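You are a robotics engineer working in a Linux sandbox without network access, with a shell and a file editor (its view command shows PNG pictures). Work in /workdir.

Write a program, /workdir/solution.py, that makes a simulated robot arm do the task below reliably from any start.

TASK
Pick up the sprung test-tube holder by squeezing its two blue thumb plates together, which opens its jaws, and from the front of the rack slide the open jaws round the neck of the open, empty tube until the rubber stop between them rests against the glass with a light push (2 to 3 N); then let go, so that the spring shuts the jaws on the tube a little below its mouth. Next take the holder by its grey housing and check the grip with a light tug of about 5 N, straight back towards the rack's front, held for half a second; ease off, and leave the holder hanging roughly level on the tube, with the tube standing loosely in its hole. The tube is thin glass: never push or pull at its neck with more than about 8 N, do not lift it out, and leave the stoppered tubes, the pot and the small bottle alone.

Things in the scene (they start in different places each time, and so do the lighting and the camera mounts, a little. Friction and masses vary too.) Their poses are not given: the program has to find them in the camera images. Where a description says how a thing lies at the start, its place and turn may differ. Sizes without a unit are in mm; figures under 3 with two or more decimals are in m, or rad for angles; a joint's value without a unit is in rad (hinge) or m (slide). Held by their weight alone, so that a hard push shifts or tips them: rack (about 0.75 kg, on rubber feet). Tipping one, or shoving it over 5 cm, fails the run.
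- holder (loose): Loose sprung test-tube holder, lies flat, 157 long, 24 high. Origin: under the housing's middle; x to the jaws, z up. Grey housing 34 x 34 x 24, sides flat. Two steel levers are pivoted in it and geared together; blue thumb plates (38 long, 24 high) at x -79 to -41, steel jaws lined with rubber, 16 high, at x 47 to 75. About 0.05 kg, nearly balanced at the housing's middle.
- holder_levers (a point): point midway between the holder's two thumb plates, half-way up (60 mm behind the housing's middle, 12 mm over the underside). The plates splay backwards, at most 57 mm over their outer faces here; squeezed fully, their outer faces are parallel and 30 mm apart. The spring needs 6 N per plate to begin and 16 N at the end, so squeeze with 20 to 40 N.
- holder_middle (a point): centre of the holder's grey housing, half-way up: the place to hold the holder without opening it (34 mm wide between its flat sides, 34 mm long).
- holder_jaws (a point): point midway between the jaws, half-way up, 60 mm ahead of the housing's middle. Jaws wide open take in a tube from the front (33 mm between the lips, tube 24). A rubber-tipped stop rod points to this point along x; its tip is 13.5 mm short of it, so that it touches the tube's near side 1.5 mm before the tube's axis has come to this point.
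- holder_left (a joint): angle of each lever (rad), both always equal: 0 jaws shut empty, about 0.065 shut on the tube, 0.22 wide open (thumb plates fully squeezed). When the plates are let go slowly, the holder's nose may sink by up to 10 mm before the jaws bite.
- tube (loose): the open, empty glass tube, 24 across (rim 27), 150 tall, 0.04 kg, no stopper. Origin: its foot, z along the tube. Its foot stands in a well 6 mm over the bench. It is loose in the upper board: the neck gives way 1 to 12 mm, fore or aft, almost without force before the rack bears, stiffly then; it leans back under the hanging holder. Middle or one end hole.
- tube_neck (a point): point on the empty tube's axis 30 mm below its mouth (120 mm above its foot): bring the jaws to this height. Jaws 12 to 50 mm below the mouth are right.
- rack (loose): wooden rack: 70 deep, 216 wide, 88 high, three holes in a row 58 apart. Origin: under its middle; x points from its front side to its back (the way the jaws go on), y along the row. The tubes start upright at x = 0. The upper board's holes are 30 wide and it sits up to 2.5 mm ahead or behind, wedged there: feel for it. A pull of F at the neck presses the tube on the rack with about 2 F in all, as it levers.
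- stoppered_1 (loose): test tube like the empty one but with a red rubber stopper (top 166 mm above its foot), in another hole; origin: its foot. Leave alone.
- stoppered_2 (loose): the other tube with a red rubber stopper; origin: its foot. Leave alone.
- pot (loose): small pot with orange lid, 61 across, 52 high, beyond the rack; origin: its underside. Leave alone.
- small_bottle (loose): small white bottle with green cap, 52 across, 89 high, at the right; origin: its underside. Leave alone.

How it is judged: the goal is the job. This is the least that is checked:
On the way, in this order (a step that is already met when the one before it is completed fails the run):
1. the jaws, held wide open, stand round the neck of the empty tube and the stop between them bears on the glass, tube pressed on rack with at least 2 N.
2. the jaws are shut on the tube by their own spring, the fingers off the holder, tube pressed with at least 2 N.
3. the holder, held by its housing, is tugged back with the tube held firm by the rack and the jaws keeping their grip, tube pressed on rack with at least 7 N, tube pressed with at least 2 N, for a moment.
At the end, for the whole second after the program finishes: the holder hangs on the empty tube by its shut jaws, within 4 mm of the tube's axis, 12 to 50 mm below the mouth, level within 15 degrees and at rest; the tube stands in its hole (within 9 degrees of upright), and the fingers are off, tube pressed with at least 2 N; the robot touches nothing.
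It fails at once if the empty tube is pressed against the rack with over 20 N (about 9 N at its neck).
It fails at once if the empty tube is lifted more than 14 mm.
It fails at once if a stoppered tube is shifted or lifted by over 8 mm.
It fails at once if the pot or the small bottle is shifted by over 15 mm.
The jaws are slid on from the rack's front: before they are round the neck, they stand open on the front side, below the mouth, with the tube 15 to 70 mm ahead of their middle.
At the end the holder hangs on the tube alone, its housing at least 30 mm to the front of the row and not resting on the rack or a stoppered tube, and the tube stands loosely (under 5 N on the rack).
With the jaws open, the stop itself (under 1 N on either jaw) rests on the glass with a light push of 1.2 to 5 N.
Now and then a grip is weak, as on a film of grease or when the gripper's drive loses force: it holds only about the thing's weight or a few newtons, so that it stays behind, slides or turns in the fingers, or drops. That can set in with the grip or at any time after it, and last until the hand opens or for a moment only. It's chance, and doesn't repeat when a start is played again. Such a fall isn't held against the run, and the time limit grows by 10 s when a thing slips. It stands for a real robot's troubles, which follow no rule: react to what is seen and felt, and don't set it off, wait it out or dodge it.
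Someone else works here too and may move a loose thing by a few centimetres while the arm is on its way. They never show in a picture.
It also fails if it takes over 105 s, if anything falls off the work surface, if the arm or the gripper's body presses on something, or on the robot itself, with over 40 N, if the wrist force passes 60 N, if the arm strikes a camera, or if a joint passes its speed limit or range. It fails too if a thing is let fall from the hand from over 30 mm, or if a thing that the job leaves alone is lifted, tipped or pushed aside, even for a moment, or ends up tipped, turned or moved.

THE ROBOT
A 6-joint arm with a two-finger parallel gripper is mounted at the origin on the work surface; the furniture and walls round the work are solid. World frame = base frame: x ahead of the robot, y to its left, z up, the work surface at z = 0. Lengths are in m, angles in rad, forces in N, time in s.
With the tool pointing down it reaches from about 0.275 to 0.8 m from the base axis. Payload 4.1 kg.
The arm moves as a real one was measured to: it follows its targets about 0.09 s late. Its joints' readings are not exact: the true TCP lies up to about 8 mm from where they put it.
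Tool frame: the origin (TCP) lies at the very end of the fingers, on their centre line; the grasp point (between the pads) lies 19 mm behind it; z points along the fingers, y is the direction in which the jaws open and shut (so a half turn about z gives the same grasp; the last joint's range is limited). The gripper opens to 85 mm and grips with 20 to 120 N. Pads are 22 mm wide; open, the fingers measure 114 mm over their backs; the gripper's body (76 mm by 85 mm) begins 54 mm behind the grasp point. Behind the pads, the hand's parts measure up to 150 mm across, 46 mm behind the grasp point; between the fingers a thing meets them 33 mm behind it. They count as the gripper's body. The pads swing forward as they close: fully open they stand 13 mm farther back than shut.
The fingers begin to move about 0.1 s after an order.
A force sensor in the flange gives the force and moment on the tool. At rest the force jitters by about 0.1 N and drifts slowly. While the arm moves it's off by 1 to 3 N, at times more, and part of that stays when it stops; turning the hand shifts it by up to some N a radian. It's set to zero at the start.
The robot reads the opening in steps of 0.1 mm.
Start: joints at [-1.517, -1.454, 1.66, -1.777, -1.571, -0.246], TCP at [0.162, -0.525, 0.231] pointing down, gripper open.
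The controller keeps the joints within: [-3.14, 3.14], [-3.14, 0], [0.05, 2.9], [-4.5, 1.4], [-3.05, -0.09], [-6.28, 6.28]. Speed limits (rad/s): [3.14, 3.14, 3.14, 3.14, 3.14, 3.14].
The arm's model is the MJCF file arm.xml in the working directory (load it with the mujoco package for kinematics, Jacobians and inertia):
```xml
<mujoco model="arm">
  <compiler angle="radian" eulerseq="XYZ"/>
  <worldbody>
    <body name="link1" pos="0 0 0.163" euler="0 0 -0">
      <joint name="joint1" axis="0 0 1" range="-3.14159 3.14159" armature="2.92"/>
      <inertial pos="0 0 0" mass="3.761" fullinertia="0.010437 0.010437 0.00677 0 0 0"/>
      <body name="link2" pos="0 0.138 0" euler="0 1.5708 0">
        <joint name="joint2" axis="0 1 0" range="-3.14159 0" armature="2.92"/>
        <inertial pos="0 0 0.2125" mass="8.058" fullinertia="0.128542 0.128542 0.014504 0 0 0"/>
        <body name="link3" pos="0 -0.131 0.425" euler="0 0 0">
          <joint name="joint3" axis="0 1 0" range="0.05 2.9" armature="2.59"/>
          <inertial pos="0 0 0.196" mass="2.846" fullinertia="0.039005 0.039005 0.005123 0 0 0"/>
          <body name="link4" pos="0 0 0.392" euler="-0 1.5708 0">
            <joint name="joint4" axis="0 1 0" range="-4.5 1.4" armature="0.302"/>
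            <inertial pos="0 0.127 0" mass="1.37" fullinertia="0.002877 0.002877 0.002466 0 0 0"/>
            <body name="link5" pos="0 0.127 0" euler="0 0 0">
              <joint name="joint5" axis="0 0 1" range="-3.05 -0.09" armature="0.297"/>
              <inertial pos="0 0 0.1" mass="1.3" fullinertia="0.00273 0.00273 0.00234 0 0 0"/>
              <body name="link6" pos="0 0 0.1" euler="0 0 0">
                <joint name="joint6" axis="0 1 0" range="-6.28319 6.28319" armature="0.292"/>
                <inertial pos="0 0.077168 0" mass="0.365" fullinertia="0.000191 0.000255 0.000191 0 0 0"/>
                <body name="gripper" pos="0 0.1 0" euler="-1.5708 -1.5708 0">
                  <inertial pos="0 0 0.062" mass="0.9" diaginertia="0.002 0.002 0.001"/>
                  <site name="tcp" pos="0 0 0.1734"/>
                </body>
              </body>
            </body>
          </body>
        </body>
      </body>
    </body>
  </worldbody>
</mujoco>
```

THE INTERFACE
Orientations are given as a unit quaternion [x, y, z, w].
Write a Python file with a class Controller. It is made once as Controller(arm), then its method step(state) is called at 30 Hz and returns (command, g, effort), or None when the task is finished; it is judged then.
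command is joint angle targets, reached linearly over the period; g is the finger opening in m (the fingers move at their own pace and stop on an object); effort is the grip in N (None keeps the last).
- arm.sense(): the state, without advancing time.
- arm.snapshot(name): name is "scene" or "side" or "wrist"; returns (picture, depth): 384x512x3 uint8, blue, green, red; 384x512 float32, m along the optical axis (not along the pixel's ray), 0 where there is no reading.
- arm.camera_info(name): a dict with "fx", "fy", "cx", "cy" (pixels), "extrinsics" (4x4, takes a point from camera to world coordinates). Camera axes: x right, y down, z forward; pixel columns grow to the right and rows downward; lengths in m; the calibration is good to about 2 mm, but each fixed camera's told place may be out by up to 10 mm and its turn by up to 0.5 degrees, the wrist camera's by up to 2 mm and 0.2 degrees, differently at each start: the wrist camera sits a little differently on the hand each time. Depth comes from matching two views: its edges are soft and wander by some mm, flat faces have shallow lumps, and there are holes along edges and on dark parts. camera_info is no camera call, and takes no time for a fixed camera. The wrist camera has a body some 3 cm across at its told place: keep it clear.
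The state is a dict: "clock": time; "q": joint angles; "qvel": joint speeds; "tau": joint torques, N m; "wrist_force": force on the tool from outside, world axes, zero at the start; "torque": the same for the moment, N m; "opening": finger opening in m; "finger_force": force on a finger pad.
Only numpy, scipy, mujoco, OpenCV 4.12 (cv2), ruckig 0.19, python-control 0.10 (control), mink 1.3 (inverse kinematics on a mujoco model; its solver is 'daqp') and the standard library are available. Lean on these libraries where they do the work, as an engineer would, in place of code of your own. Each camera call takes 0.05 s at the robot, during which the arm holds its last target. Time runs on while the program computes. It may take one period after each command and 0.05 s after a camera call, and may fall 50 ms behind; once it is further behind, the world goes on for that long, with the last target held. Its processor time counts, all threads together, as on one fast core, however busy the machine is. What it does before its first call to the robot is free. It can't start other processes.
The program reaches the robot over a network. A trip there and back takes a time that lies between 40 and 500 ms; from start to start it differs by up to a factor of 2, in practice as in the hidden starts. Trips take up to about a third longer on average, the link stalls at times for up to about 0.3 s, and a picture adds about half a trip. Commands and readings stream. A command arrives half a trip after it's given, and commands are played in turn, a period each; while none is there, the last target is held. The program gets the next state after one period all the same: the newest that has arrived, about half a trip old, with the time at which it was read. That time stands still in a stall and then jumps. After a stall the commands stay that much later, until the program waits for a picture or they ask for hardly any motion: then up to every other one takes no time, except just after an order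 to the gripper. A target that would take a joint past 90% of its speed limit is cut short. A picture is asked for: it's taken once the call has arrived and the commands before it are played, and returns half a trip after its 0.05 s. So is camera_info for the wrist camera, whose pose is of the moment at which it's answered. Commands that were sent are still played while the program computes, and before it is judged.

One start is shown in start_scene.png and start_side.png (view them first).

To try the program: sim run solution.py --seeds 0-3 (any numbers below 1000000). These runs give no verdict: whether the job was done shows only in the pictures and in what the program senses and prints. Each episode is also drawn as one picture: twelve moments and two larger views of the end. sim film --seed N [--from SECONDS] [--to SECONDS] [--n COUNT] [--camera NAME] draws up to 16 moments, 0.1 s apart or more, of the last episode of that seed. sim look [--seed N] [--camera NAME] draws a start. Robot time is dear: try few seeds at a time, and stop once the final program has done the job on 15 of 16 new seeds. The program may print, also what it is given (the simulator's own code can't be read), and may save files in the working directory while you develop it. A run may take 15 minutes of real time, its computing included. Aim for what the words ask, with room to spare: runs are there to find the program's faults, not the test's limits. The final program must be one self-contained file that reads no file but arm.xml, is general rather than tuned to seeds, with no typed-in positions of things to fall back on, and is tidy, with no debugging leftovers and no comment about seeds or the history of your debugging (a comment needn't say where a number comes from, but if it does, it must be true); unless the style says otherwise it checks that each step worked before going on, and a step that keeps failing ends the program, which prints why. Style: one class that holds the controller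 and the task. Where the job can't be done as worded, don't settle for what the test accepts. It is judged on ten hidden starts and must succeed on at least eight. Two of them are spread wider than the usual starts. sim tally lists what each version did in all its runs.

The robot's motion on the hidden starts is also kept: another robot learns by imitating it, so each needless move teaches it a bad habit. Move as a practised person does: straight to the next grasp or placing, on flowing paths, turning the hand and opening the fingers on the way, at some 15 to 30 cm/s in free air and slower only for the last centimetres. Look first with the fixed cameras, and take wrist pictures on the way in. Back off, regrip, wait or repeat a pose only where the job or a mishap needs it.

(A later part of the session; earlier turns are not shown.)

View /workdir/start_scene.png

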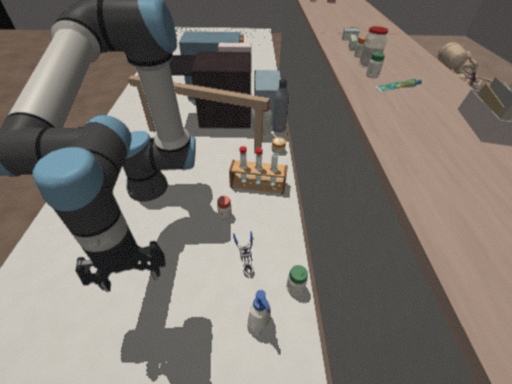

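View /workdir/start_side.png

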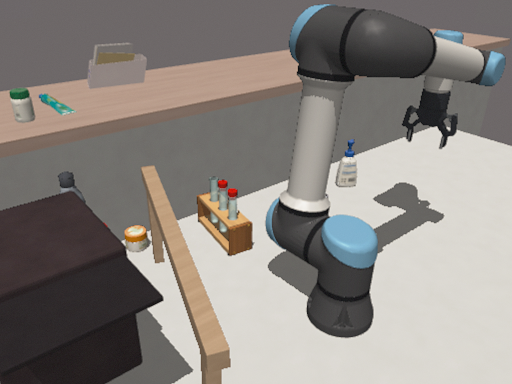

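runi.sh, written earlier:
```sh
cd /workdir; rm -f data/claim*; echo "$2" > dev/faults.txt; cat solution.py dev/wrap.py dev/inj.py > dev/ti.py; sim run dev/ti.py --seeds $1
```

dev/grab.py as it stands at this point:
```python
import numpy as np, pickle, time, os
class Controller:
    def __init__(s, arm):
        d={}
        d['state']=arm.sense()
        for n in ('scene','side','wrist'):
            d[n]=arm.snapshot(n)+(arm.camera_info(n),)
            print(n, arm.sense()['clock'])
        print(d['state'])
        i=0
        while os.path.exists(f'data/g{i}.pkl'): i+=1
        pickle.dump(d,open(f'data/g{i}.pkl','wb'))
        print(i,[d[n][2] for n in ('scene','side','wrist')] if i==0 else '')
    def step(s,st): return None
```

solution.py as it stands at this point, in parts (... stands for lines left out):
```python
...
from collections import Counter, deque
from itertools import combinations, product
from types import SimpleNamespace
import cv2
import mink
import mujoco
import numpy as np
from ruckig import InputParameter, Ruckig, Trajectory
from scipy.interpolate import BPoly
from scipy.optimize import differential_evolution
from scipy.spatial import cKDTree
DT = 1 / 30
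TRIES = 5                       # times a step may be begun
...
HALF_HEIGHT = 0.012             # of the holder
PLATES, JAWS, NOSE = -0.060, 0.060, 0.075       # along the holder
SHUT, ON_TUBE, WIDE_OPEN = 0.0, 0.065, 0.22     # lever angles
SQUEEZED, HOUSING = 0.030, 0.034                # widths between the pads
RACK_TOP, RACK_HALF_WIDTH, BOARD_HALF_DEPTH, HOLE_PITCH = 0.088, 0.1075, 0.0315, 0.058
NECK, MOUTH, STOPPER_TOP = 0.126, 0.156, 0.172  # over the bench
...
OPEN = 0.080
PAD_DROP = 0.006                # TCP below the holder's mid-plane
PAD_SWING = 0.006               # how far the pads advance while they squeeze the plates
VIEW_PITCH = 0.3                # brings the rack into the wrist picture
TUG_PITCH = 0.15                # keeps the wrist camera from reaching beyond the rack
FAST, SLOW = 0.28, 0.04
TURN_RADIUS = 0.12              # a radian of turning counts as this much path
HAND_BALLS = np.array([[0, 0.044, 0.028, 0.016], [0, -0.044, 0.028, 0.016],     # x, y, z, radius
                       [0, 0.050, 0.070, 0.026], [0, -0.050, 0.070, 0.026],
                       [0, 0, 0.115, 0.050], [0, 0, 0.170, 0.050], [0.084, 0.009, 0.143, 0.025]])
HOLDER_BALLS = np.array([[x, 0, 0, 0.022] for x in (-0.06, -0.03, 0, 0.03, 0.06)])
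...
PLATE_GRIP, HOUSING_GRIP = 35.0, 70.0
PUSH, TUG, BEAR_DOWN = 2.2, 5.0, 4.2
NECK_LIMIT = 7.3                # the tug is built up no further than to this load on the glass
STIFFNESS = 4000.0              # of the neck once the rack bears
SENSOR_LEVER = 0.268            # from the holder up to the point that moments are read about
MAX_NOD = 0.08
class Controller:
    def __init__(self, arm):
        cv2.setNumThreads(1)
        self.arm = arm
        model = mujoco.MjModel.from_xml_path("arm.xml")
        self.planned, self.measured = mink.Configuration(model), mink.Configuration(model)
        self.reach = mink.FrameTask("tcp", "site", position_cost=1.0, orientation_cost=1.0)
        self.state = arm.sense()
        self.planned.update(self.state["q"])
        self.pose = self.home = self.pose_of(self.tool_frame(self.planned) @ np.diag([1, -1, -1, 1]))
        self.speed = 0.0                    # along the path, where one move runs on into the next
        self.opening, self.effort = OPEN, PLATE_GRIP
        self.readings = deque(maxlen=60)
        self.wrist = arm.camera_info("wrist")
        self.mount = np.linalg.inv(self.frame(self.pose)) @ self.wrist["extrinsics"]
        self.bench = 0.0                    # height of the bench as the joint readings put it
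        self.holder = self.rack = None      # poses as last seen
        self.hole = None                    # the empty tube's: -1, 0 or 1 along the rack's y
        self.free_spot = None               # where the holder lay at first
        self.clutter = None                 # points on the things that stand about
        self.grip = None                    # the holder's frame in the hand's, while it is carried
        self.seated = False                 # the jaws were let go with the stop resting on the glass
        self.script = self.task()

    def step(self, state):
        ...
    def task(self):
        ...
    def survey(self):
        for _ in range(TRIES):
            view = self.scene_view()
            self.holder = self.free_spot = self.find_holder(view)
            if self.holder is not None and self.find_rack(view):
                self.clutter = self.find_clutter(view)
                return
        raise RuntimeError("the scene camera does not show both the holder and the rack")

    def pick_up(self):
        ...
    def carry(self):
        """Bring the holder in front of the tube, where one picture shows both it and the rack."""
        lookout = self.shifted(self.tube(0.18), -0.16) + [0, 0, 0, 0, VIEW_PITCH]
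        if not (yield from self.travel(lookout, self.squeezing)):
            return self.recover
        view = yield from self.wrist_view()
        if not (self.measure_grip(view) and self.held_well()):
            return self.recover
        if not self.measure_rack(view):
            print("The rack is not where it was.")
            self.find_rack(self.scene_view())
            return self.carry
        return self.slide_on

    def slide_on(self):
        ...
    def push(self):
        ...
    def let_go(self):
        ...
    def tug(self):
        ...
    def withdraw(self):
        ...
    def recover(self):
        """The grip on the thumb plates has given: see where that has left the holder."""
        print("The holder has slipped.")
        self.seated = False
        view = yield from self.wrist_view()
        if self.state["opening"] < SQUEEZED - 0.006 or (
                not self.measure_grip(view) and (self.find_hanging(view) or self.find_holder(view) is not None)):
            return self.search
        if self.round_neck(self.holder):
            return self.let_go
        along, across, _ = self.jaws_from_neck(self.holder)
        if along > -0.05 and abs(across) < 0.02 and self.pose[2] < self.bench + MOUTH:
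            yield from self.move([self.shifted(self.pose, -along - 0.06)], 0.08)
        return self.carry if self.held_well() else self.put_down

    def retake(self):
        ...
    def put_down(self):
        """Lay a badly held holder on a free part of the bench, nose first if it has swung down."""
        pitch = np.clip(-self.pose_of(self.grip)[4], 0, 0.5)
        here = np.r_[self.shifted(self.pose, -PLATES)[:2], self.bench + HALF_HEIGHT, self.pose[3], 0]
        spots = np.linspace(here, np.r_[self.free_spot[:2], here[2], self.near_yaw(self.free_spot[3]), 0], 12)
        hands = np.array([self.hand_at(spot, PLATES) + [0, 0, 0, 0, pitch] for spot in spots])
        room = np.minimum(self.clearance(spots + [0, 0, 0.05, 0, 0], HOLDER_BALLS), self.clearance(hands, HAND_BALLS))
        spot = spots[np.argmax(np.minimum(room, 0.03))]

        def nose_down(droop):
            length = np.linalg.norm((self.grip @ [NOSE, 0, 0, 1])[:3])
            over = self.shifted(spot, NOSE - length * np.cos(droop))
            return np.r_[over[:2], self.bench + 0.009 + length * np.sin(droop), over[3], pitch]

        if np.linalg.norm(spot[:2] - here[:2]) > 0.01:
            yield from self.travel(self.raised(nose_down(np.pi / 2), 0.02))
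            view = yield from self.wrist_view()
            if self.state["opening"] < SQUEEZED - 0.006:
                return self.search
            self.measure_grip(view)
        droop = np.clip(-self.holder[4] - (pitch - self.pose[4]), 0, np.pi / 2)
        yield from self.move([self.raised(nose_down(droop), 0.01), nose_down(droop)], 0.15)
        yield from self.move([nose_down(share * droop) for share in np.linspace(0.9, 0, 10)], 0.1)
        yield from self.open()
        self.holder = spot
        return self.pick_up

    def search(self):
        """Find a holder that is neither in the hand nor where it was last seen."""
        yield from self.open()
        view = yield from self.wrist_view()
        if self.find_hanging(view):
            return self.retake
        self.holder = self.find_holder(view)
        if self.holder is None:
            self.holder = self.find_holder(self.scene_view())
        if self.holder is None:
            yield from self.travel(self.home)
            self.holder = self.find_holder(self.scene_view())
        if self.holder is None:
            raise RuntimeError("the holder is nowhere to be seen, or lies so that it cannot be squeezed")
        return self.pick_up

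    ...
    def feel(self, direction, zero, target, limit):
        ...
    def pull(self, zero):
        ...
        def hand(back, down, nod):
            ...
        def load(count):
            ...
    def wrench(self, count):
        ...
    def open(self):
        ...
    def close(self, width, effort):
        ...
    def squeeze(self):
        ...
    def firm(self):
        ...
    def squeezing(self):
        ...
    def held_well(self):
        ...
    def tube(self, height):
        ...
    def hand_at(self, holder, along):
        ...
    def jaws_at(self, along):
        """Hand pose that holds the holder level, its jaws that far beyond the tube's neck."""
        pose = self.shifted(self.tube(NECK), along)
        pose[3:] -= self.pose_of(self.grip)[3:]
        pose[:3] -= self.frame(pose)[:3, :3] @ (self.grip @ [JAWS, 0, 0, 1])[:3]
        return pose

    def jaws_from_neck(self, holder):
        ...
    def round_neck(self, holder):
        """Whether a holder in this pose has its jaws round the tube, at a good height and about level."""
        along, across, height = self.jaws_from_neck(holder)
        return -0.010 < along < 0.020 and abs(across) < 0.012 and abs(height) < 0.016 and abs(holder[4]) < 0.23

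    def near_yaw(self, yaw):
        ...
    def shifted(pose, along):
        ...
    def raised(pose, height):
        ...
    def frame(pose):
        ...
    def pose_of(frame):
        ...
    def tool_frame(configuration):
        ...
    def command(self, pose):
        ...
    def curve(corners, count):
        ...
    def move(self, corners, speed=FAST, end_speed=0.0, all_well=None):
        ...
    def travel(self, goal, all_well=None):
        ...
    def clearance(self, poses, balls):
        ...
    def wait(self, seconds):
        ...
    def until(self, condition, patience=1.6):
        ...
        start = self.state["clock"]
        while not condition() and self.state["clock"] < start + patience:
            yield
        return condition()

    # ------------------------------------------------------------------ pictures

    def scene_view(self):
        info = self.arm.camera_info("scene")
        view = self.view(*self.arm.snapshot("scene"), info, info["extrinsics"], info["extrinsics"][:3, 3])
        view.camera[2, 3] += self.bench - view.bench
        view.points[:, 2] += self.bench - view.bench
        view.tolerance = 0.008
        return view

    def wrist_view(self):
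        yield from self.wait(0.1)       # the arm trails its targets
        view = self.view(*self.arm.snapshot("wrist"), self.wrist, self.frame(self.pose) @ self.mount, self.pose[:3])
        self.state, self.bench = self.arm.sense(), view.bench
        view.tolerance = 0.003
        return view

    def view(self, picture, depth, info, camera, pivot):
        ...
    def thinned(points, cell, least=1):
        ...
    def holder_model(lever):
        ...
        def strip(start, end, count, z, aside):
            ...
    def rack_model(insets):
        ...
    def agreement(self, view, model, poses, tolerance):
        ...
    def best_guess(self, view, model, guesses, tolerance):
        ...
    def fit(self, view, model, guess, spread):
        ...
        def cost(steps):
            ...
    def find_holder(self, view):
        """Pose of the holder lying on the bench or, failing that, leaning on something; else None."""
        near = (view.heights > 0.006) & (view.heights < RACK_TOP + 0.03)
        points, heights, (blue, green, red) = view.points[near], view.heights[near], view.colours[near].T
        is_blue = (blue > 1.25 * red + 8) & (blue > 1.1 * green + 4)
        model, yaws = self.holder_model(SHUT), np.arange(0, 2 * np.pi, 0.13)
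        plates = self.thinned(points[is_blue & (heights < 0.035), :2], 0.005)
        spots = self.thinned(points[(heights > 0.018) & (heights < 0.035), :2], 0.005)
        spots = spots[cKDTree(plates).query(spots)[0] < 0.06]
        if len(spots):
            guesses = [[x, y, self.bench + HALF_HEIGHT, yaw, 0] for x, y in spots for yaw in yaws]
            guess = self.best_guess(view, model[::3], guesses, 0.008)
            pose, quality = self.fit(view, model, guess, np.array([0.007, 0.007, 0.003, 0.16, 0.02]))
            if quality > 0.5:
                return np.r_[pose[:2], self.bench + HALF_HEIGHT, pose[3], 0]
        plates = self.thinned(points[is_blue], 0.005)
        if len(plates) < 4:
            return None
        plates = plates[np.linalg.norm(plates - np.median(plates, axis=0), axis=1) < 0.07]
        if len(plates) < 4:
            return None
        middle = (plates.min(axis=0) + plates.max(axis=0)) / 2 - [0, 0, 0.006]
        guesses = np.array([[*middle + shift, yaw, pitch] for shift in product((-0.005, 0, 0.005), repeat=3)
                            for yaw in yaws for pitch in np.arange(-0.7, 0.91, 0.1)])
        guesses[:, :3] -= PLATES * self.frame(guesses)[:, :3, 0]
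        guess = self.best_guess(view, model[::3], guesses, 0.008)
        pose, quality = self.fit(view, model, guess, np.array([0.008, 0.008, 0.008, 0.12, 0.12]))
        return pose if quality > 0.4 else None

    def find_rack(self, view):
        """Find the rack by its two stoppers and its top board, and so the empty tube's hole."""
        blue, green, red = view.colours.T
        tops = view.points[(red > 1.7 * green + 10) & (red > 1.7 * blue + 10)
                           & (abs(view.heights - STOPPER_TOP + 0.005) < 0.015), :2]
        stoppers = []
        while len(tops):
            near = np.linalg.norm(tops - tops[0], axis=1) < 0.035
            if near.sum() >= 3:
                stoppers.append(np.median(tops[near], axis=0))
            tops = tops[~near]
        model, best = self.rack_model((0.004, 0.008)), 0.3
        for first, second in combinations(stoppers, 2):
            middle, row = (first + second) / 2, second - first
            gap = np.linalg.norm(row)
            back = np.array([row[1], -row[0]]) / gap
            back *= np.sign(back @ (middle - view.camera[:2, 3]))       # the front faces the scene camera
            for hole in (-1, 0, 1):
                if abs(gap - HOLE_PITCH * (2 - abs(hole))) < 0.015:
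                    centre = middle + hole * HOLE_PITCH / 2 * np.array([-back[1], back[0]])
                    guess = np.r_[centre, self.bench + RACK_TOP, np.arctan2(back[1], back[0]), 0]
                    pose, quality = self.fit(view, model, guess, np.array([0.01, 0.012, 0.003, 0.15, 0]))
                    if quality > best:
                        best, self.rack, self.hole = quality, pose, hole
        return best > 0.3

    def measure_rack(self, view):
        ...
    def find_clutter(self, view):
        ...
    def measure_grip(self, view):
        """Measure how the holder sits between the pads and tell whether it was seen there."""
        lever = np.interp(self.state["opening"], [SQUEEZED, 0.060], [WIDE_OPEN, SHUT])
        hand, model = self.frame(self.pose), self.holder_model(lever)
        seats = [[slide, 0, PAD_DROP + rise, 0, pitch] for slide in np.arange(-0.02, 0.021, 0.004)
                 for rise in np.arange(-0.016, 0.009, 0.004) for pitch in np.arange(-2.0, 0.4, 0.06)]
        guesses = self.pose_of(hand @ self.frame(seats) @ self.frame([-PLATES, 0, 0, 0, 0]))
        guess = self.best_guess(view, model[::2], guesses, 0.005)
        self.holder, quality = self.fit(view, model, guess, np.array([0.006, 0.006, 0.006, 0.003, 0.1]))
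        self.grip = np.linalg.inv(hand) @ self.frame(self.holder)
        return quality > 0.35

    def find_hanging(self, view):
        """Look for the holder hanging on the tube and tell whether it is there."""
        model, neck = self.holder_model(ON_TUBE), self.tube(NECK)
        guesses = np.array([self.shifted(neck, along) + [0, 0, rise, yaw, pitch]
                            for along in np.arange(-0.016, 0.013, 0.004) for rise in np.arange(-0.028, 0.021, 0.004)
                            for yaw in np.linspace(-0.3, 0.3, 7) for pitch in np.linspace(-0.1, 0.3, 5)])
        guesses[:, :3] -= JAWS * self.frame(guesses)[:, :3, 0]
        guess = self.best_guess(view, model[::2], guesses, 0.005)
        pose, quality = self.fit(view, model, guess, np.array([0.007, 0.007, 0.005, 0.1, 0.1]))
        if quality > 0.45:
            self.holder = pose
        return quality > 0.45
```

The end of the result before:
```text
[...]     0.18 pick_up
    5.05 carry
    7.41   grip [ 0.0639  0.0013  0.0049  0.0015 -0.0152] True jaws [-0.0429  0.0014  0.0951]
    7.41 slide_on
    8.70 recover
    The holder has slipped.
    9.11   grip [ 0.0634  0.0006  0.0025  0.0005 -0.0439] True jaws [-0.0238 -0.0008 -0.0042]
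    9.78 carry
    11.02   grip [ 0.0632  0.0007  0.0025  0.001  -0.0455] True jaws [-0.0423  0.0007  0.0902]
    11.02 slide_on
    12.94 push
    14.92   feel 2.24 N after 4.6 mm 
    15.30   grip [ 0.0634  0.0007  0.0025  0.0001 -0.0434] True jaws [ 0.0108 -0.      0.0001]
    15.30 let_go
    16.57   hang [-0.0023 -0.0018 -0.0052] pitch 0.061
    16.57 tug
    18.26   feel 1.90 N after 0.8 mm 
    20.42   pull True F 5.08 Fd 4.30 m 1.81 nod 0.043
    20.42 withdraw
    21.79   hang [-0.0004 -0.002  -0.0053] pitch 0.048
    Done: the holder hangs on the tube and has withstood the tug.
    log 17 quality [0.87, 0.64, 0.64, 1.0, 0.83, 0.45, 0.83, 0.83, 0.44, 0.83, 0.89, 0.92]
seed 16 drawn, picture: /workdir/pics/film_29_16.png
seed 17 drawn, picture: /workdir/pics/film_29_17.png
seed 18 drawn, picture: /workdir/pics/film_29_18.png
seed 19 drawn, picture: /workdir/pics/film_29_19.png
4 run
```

```bash
cd /workdir; python - <<'E'
s=open('solution.py').read()
s=s.replace('''        if self.round_neck(self.holder):
            return self.let_go
        along, across, _ = self.jaws_from_neck(self.holder)
''','''        along, across, _ = self.jaws_from_neck(self.holder)
        jaws_shut = self.state["opening"] > SQUEEZED + 0.015
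        if self.round_neck(self.holder) and (jaws_shut or along > 0):
            return self.let_go
''')
s=s.replace("pose = self.shifted(self.tube(NECK), along)","pose = self.shifted(self.tube(NECK + 0.002), along)     # the nose sinks a little when let go")
s=s.replace("and abs(height) < 0.016 and abs(holder[4]) < 0.23","and -0.017 < height < 0.015 and abs(holder[4]) < 0.22")
open('solution.py','w').write(s)
E
bash dev/runi.sh 20-23 "[('carry',25,.059,22),('carry',30,.0605,14),('carry',25,.0575,45),('carry',1,.060,25)]"
```

```text
seed 20: ran (31.41 s, 0.57 s of it while the program computed)
  peaks (forces smoothed over 0.04 s; joint_speed as a share of its limit): {'wrist_N': 5.96, 'joint_speed': 0.75}; upsets: ['holder was moved 26 mm at 2.5 s']
  printed:
    FAULT ('carry', 30, 0.0605, 14)
    0.22 pick_up
    5.86 carry
    8.12   grip [ 0.0806 -0.0042  0.0286 -0.0011  0.2074] False jaws [-0.039  -0.0042  0.1347]
    8.12 recover
    The holder has slipped.
    8.72 search
    10.16 pick_up
    14.82 carry
    17.51   grip [0.0639 0.0001 0.0058 0.0022 0.004 ] True jaws [-0.0434  0.0002  0.0966]
    17.51 slide_on
    19.47 push
    20.68   feel 2.21 N after 1.6 mm 
    21.37   grip [0.0636 0.0004 0.0058 0.0029 0.0026] True jaws [0.0072 0.0003 0.0019]
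    21.37 let_go
    22.69   hang [-0.0046 -0.0011 -0.0051] pitch 0.093
    22.69 tug
    24.98   feel 1.95 N after 0.9 mm 
    28.23   pull True F 5.45 Fd 3.94 m 1.73 nod 0.081
    28.23 withdraw
    29.88   hang [-0.0041  0.0006 -0.0054] pitch 0.074
    Done: the holder hangs on the tube and has withstood the tug.
    log 21 quality [0.85, 0.79, 0.43, 0.52, 0.36, 0.8, 0.43, 0.79, 0.43, 0.86, 0.0, 0.1, 0.43, 0.44, 0.92, 0.83, 0.37, 0.82, 0.89, 0.93]
seed 21: ran (31.25 s, 0.29 s of it while the program computed)
  peaks (forces smoothed over 0.04 s; joint_speed as a share of its limit): {'wrist_N': 17.39, 'joint_speed': 0.29}
  printed:
    FAULT ('carry', 25, 0.0575, 45)
    0.14 pick_up
    5.49 carry
    7.12 recover
    The holder has slipped.
    7.80   grip [ 0.0591 -0.001   0.0038 -0.0003 -0.0879] True jaws [-0.054  -0.0053  0.0841]
    7.80 put_down
    9.33   grip [ 0.062  -0.0001  0.0012  0.0022 -0.0599] True jaws [ 0.0436 -0.0339  0.0449]
    12.00 pick_up
    15.35 carry
    17.18   grip [ 0.0627 -0.0007  0.0055 -0.0026 -0.0036] True jaws [-0.0443 -0.0008  0.0947]
    17.18 slide_on
    19.12 push
    21.01   feel 2.29 N after 3.7 mm 
    21.59   grip [ 0.0635 -0.0001  0.0054 -0.0003 -0.0122] True jaws [0.0105 0.0007 0.0019]
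    21.59 let_go
    22.90   hang [-0.0027 -0.0022 -0.0009] pitch 0.078
    22.90 tug
    25.07   feel 1.92 N after 1.3 mm 
    28.19   pull True F 4.75 Fd 3.44 m 2.00 nod 0.081
    28.19 withdraw
    29.75   hang [-0.0022 -0.0017 -0.0014] pitch 0.051
    Done: the holder hangs on the tube and has withstood the tug.
    log 22 quality [0.86, 0.77, 0.42, 0.76, 0.42, 0.89, 0.81, 0.8, 0.94, 0.83, 0.35, 0.83, 0.88, 0.93]
seed 22: ran (32.41 s, 0.57 s of it while the program computed)
  peaks (forces smoothed over 0.04 s; joint_speed as a share of its limit): {'wrist_N': 8.02, 'joint_speed': 0.69}
  printed:
    FAULT ('carry', 25, 0.059, 22)
    0.15 pick_up
    4.96 carry
    6.58 recover
    The holder has slipped.
    7.25   grip [ 0.0853 -0.0001 -0.0033 -0.0029 -0.1422] False jaws [-0.0255 -0.029   0.0733]
    7.25 put_down
    9.03 search
    10.51 pick_up
    15.62 carry
    18.14   grip [ 0.0644  0.0002  0.0054  0.0028 -0.0048] True jaws [-0.0426  0.0004  0.0961]
    18.14 slide_on
    20.07 push
    21.96   feel 2.21 N after 2.6 mm 
    22.57   grip [0.0632 0.0005 0.0055 0.0025 0.0152] True jaws [0.0074 0.0002 0.003 ]
    22.57 let_go
    24.10   hang [-0.0041 -0.0022  0.0025] pitch 0.084
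    24.10 tug
    26.12   feel 1.86 N after 0.9 mm 
    29.17   pull True F 4.46 Fd 4.31 m 1.83 nod 0.081
    29.17 withdraw
    30.87   hang [-0.0035 -0.0007  0.0024] pitch 0.060
    Done: the holder hangs on the tube and has withstood the tug.
    log 23 quality [0.9, 0.78, 0.78, 0.92, 0.0, 0.0, 0.25, 0.23, 0.08, 0.06, 0.17, 0.95, 0.96, 0.82, 0.49, 0.83, 0.9, 0.94]
seed 23: ran (29.68 s, 0.29 s of it while the program computed)
  peaks (forces smoothed over 0.04 s; joint_speed as a share of its limit): {'wrist_N': 14.18, 'joint_speed': 0.75}; upsets: ['holder was moved 27 mm at 2.1 s']
  printed:
    FAULT ('carry', 1, 0.06, 25)
    0.13 pick_up
    5.12 carry
    5.72 recover
    The holder has slipped.
    6.17   grip [ 0.05   -0.0004 -0.0197 -0.0004 -0.4532] True jaws [-0.1258 -0.1611 -0.1119]
    6.17 put_down
    8.02   grip [ 0.0502 -0.0002 -0.0287 -0.0007 -0.5018] True jaws [-0.2099 -0.2809  0.0234]
    10.65 pick_up
    14.08 carry
    16.13   grip [0.0659 0.0002 0.006  0.0022 0.0141] True jaws [-0.0418  0.0003  0.098 ]
    16.13 slide_on
    18.13 push
    20.81   feel 2.25 N after 6.5 mm 
    21.32   grip [ 0.0654 -0.0002  0.0059 -0.0018  0.0155] True jaws [ 0.012  -0.0006  0.0018]
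    21.32 let_go
    22.57   hang [-0.0013 -0.001  -0.0096] pitch 0.040
    22.57 tug
    24.58   feel 1.89 N after 0.9 mm 
    26.77   pull True F 5.17 Fd 3.22 m 1.84 nod 0.043
    26.77 withdraw
    28.20   hang [-0.001  -0.0002 -0.0098] pitch 0.027
    Done: the holder hangs on the tube and has withstood the tug.
    log 20 quality [0.76, 0.74, 0.87, 0.94, 0.96, 0.99, 0.81, 0.43, 0.83, 0.89, 0.92]
seed 20 drawn, picture: /workdir/pics/film_33_20.png
seed 21 drawn, picture: /workdir/pics/film_33_21.png
seed 22 drawn, picture: /workdir/pics/film_33_22.png
seed 23 drawn, picture: /workdir/pics/film_33_23.png
4 run
```

```bash
cd /workdir; sim film --seed 20 --from 6.5 --to 16 --n 12 --camera scene; sim film --seed 23 --from 5 --to 11.5 --n 12 --camera scene; python - <<'E'
import pickle,cv2,numpy as np
rows=[]
for i in (21,23,20):
    v=pickle.load(open(f'data/r{i}.pkl','rb'))[1];ims=[x[0][0] for x in v[1:7]];rows.append(np.hstack(ims))
cv2.imwrite('pics/b.png',cv2.resize(np.vstack(rows),None,fx=.66,fy=.66))
E
ls -t pics | head -3
```

View /workdir/pics/b.png

```text
picture: /workdir/pics/part_1_20.png
picture: /workdir/pics/part_2_23.png
b.png
part_2_23.png
part_1_20.png
```

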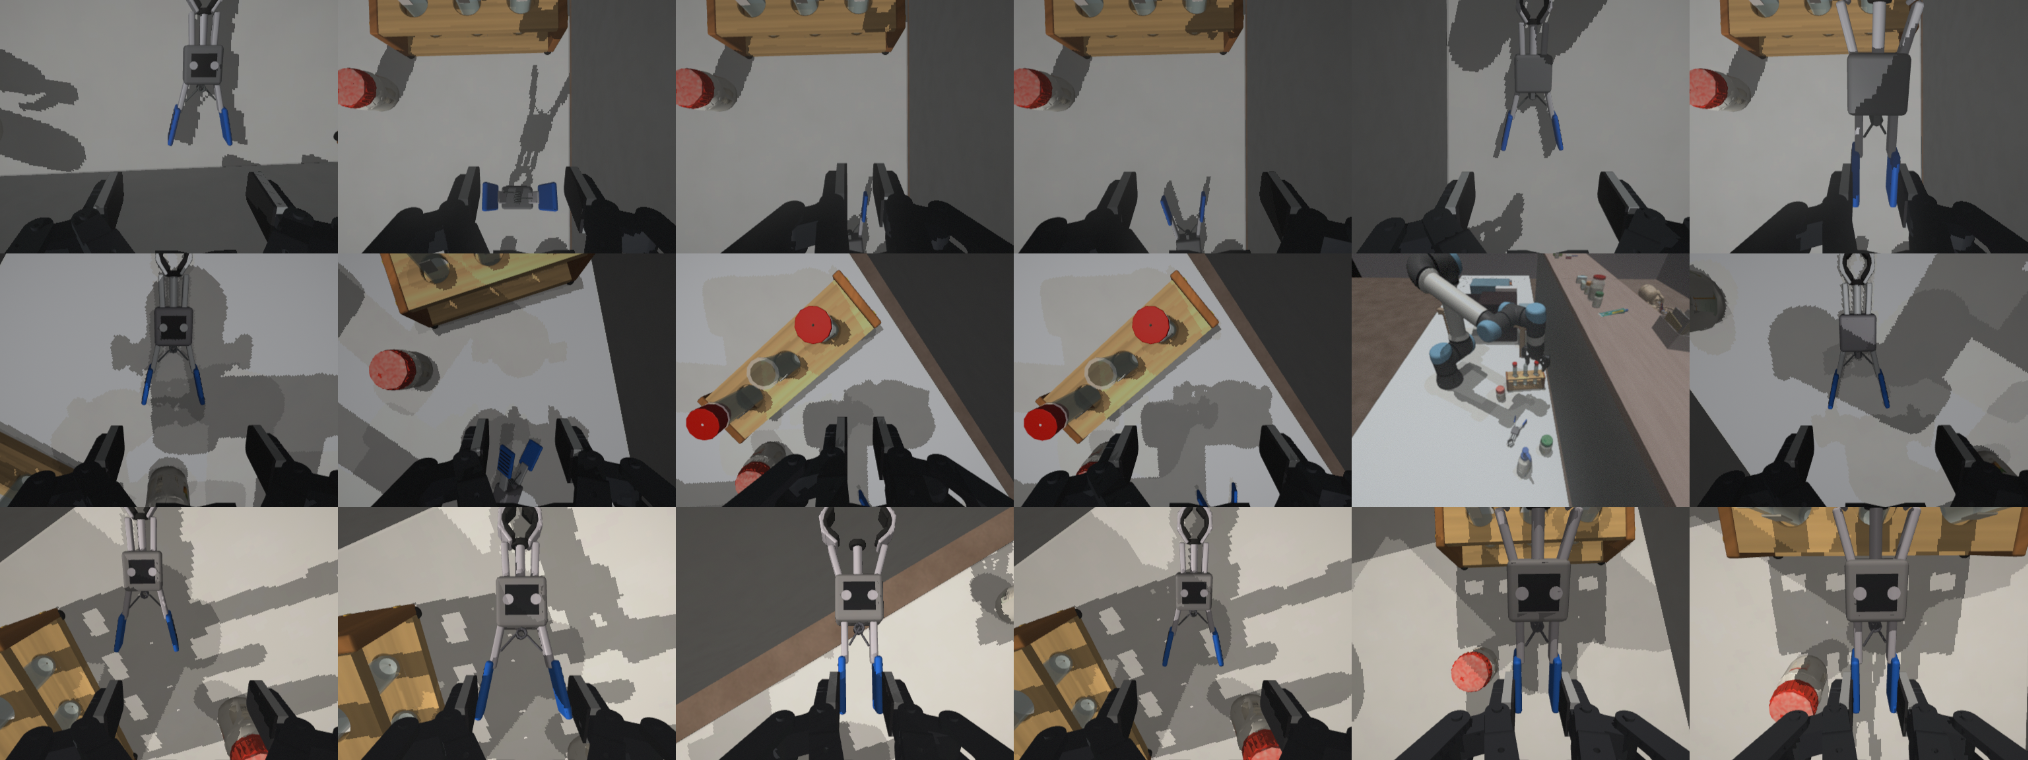

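```bash
cd /workdir; python - <<'E'
import pickle,numpy as np
for i,tm in ((10,2.1),(8,2.6),(14,1.9),(18,2.1),(19,2.4),(21,2.5),(20,2.1),(3,2.7),(2,2.0)):
    log,views,ev,rack,hole=pickle.load(open(f'data/r{i}.pkl','rb'))
    t=np.array([x[0]['clock'] for x in log]);X=np.array([x[2] for x in log]);P=np.array([x[1] for x in log])
    k=np.argmin(P[:200,2]);h=P[k,:3]+.06*np.array([np.cos(P[k,3]),np.sin(P[k,3]),.2]);p=X[np.searchsorted(t,tm)]
    print(i,tm,'dist %.3f'%np.linalg.norm(p-h),'to hover %.3f'%np.linalg.norm(p-views[1][1][:3]),'pic',views[1][2])
s=open('solution.py').read()
s=s.replace('''    def scene_view(self):
        info = self.arm.camera_info("scene")
        view = self.view(*self.arm.snapshot("scene"), info, info["extrinsics"], info["extrinsics"][:3, 3])
''','''    def fixed_view(self, name):
        info = self.arm.camera_info(name)
        view = self.view(*self.arm.snapshot(name), info, info["extrinsics"], info["extrinsics"][:3, 3])
''')
s=s.replace("        view.tolerance = 0.008\n","        view.tolerance, view.good_fit = 0.008, 0.35\n").replace("        view.tolerance = 0.003\n","        view.tolerance, view.good_fit = 0.003, 0.45\n")
s=s.replace("            if quality > 0.5:\n","            if quality > view.good_fit:\n").replace("return pose if quality > 0.4 else None","return pose if quality > view.good_fit else None").replace("quality > 0.45","quality > view.good_fit")
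s=s.replace("self.rack_model((0.004, 0.008)), 0.3","self.rack_model((0.004, 0.008)), view.good_fit").replace("best > 0.3","best > view.good_fit")
s=s.replace('''            back *= np.sign(back @ (middle - view.camera[:2, 3]))       # the front faces the scene camera
''','''            back *= np.sign(back @ (middle - onlooker))
''').replace('''        for first, second in combinations(''','''        onlooker = self.arm.camera_info("scene")["extrinsics"][:2, 3]       # the rack's front faces this camera
        for first, second in combinations(''')
s=s.replace('''            view = self.scene_view()
''','''            view = self.fixed_view("scene")
''').replace('''                self.clutter = self.find_clutter(view)
''','''                self.clutter = self.find_clutter(view)
                self.top = cKDTree(self.thinned(view.points[abs(view.heights) < 0.03, :2], 0.01, least=2))
''').replace('''        self.grip = None                    #''','''        self.top = None                     # points on the bench's top
        self.grip = None                    #''')
s=s.replace('''            self.find_rack(self.scene_view())
            return self.carry
''','''            if not any(self.find_rack(self.fixed_view(name)) for name in ("side", "scene")):
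                raise RuntimeError("no camera shows the rack")
            return self.carry
''')
a=s.index('        self.holder = self.find_holder(view)\n        if self.holder is None:\n            self.holder = self.find_holder(self.scene');b=s.index('        if self.holder is None:\n            raise')
s=s[:a]+'''        self.holder = self.find_holder(view)
        for name in ("scene", "side"):
            if self.holder is None:
                self.holder = self.find_holder(self.fixed_view(name))
        if self.holder is None:
            yield from self.travel(self.home)       # out of the scene camera's way
            self.holder = self.find_holder(self.fixed_view("scene"))
'''+s[b:]
s=s.replace('''        spot = spots[np.argmax(np.minimum(room, 0.03))]
''','''        ends = np.array([[self.shifted(spot, along)[:2] for along in (PLATES, JAWS)] for spot in spots])
        on_bench = self.top.query(ends)[0].max(axis=1) < 0.015
        spot = spots[np.argmax(np.minimum(room, 0.03) + on_bench)]
''')
s=s.replace('''            return np.r_[over[:2], self.bench + 0.009 + length * np.sin(droop), over[3], pitch]
''','''            lowest = max(0.009, HALF_HEIGHT - (self.grip @ [PLATES, 0, 0, 1])[2])
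            return np.r_[over[:2], self.bench + lowest + length * np.sin(droop), over[3], pitch]
''')
s=s.replace('''        self.grip = np.linalg.inv(hand) @ self.frame(self.holder)
        return quality > 0.35
''','''        seen = quality > view.good_fit
        if not seen:        # if it is there at all, it dangles, end-on to the camera
            self.holder = self.raised(np.r_[self.pose[:4], -np.pi / 2], PLATES)
        self.grip = np.linalg.inv(hand) @ self.frame(self.holder)
        return seen
''')
open('solution.py','w').write(s)
E
grep -n scene_view solution.py; cat > dev/off2.py <<'E'
import sys,pickle,time,numpy as np
sys.path.insert(0,'.')
from solution import *
np.set_printoptions(precision=4,suppress=True,linewidth=160)
class Arm:
    def __init__(s,d): s.d=d
    def sense(s): return s.d['state']
    def snapshot(s,n): return s.d[n][:2]
    def camera_info(s,n): return s.d[n][2]
for i in range(8):
    d=pickle.load(open(f'data/g{i}.pkl','rb'));c=Controller(Arm(d));c.survey();r=c.rack.copy(),c.hole
    v=c.fixed_view('side');print(i,r,c.find_rack(v),c.rack,c.hole,c.holder,c.find_holder(v))
E
python dev/off2.py
```

```text
10 2.1 dist 0.192 to hover 0.096 pic 2.4833
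8 2.6 dist 0.169 to hover 0.097 pic 3.0167
14 1.9 dist 0.243 to hover 0.253 pic 2.8
18 2.1 dist 0.263 to hover 0.235 pic 2.8167
19 2.4 dist 0.190 to hover 0.142 pic 3.0917
21 2.5 dist 0.268 to hover 0.267 pic 3.4167
20 2.1 dist 0.297 to hover 0.225 pic 2.925
3 2.7 dist 0.188 to hover 0.159 pic 3.275
2 2.0 dist 0.289 to hover 0.188 pic 2.8667
0 (array([0.4268, 0.042 , 0.0869, 1.3233, 0.    ]), -1) True [0.4202 0.0524 0.0876 1.2821 0.    ] -1 [ 0.4329 -0.1599  0.012   4.1273  0.    ] [ 0.4408 -0.146   0.012   1.4246  0.    ]
1 (array([0.4579, 0.1044, 0.0861, 1.8285, 0.    ]), 0) True [0.4484 0.1159 0.0859 1.843  0.    ] 0 [ 0.4961 -0.2403  0.012   4.1063  0.    ] None
2 (array([0.4318, 0.1305, 0.0859, 1.3589, 0.    ]), -1) True [0.4302 0.1331 0.0864 1.2609 0.    ] -1 [ 0.4672 -0.2458  0.012   3.9216  0.    ] None
3 (array([0.4167, 0.0255, 0.087 , 1.5904, 0.    ]), -1) True [0.4122 0.0296 0.0862 1.5939 0.    ] -1 [ 0.4259 -0.217   0.012   0.8193  0.    ] None
4 (array([0.4353, 0.0134, 0.0862, 1.3295, 0.    ]), 0) True [0.4371 0.0129 0.0867 1.3487 0.    ] 0 [ 0.4753 -0.2868  0.012   4.6879  0.    ] None
5 (array([0.3992, 0.1502, 0.0858, 1.4638, 0.    ]), -1) False [0.3992 0.1502 0.0858 1.4638 0.    ] -1 [ 0.4664 -0.3663  0.012   0.1565  0.    ] None
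6 (array([0.3994, 0.1337, 0.0862, 1.5463, 0.    ]), -1) True [0.3899 0.136  0.0877 1.4374 0.    ] -1 [ 0.468  -0.2307  0.012   4.1879  0.    ] None
7 (array([0.4138, 0.1178, 0.0864, 1.437 , 0.    ]), 0) True [0.4069 0.1278 0.0879 1.438  0.    ] 0 [ 0.4225 -0.0783  0.012   1.4778  0.    ] [ 0.4242 -0.0695  0.012   1.4715  0.    ]
```

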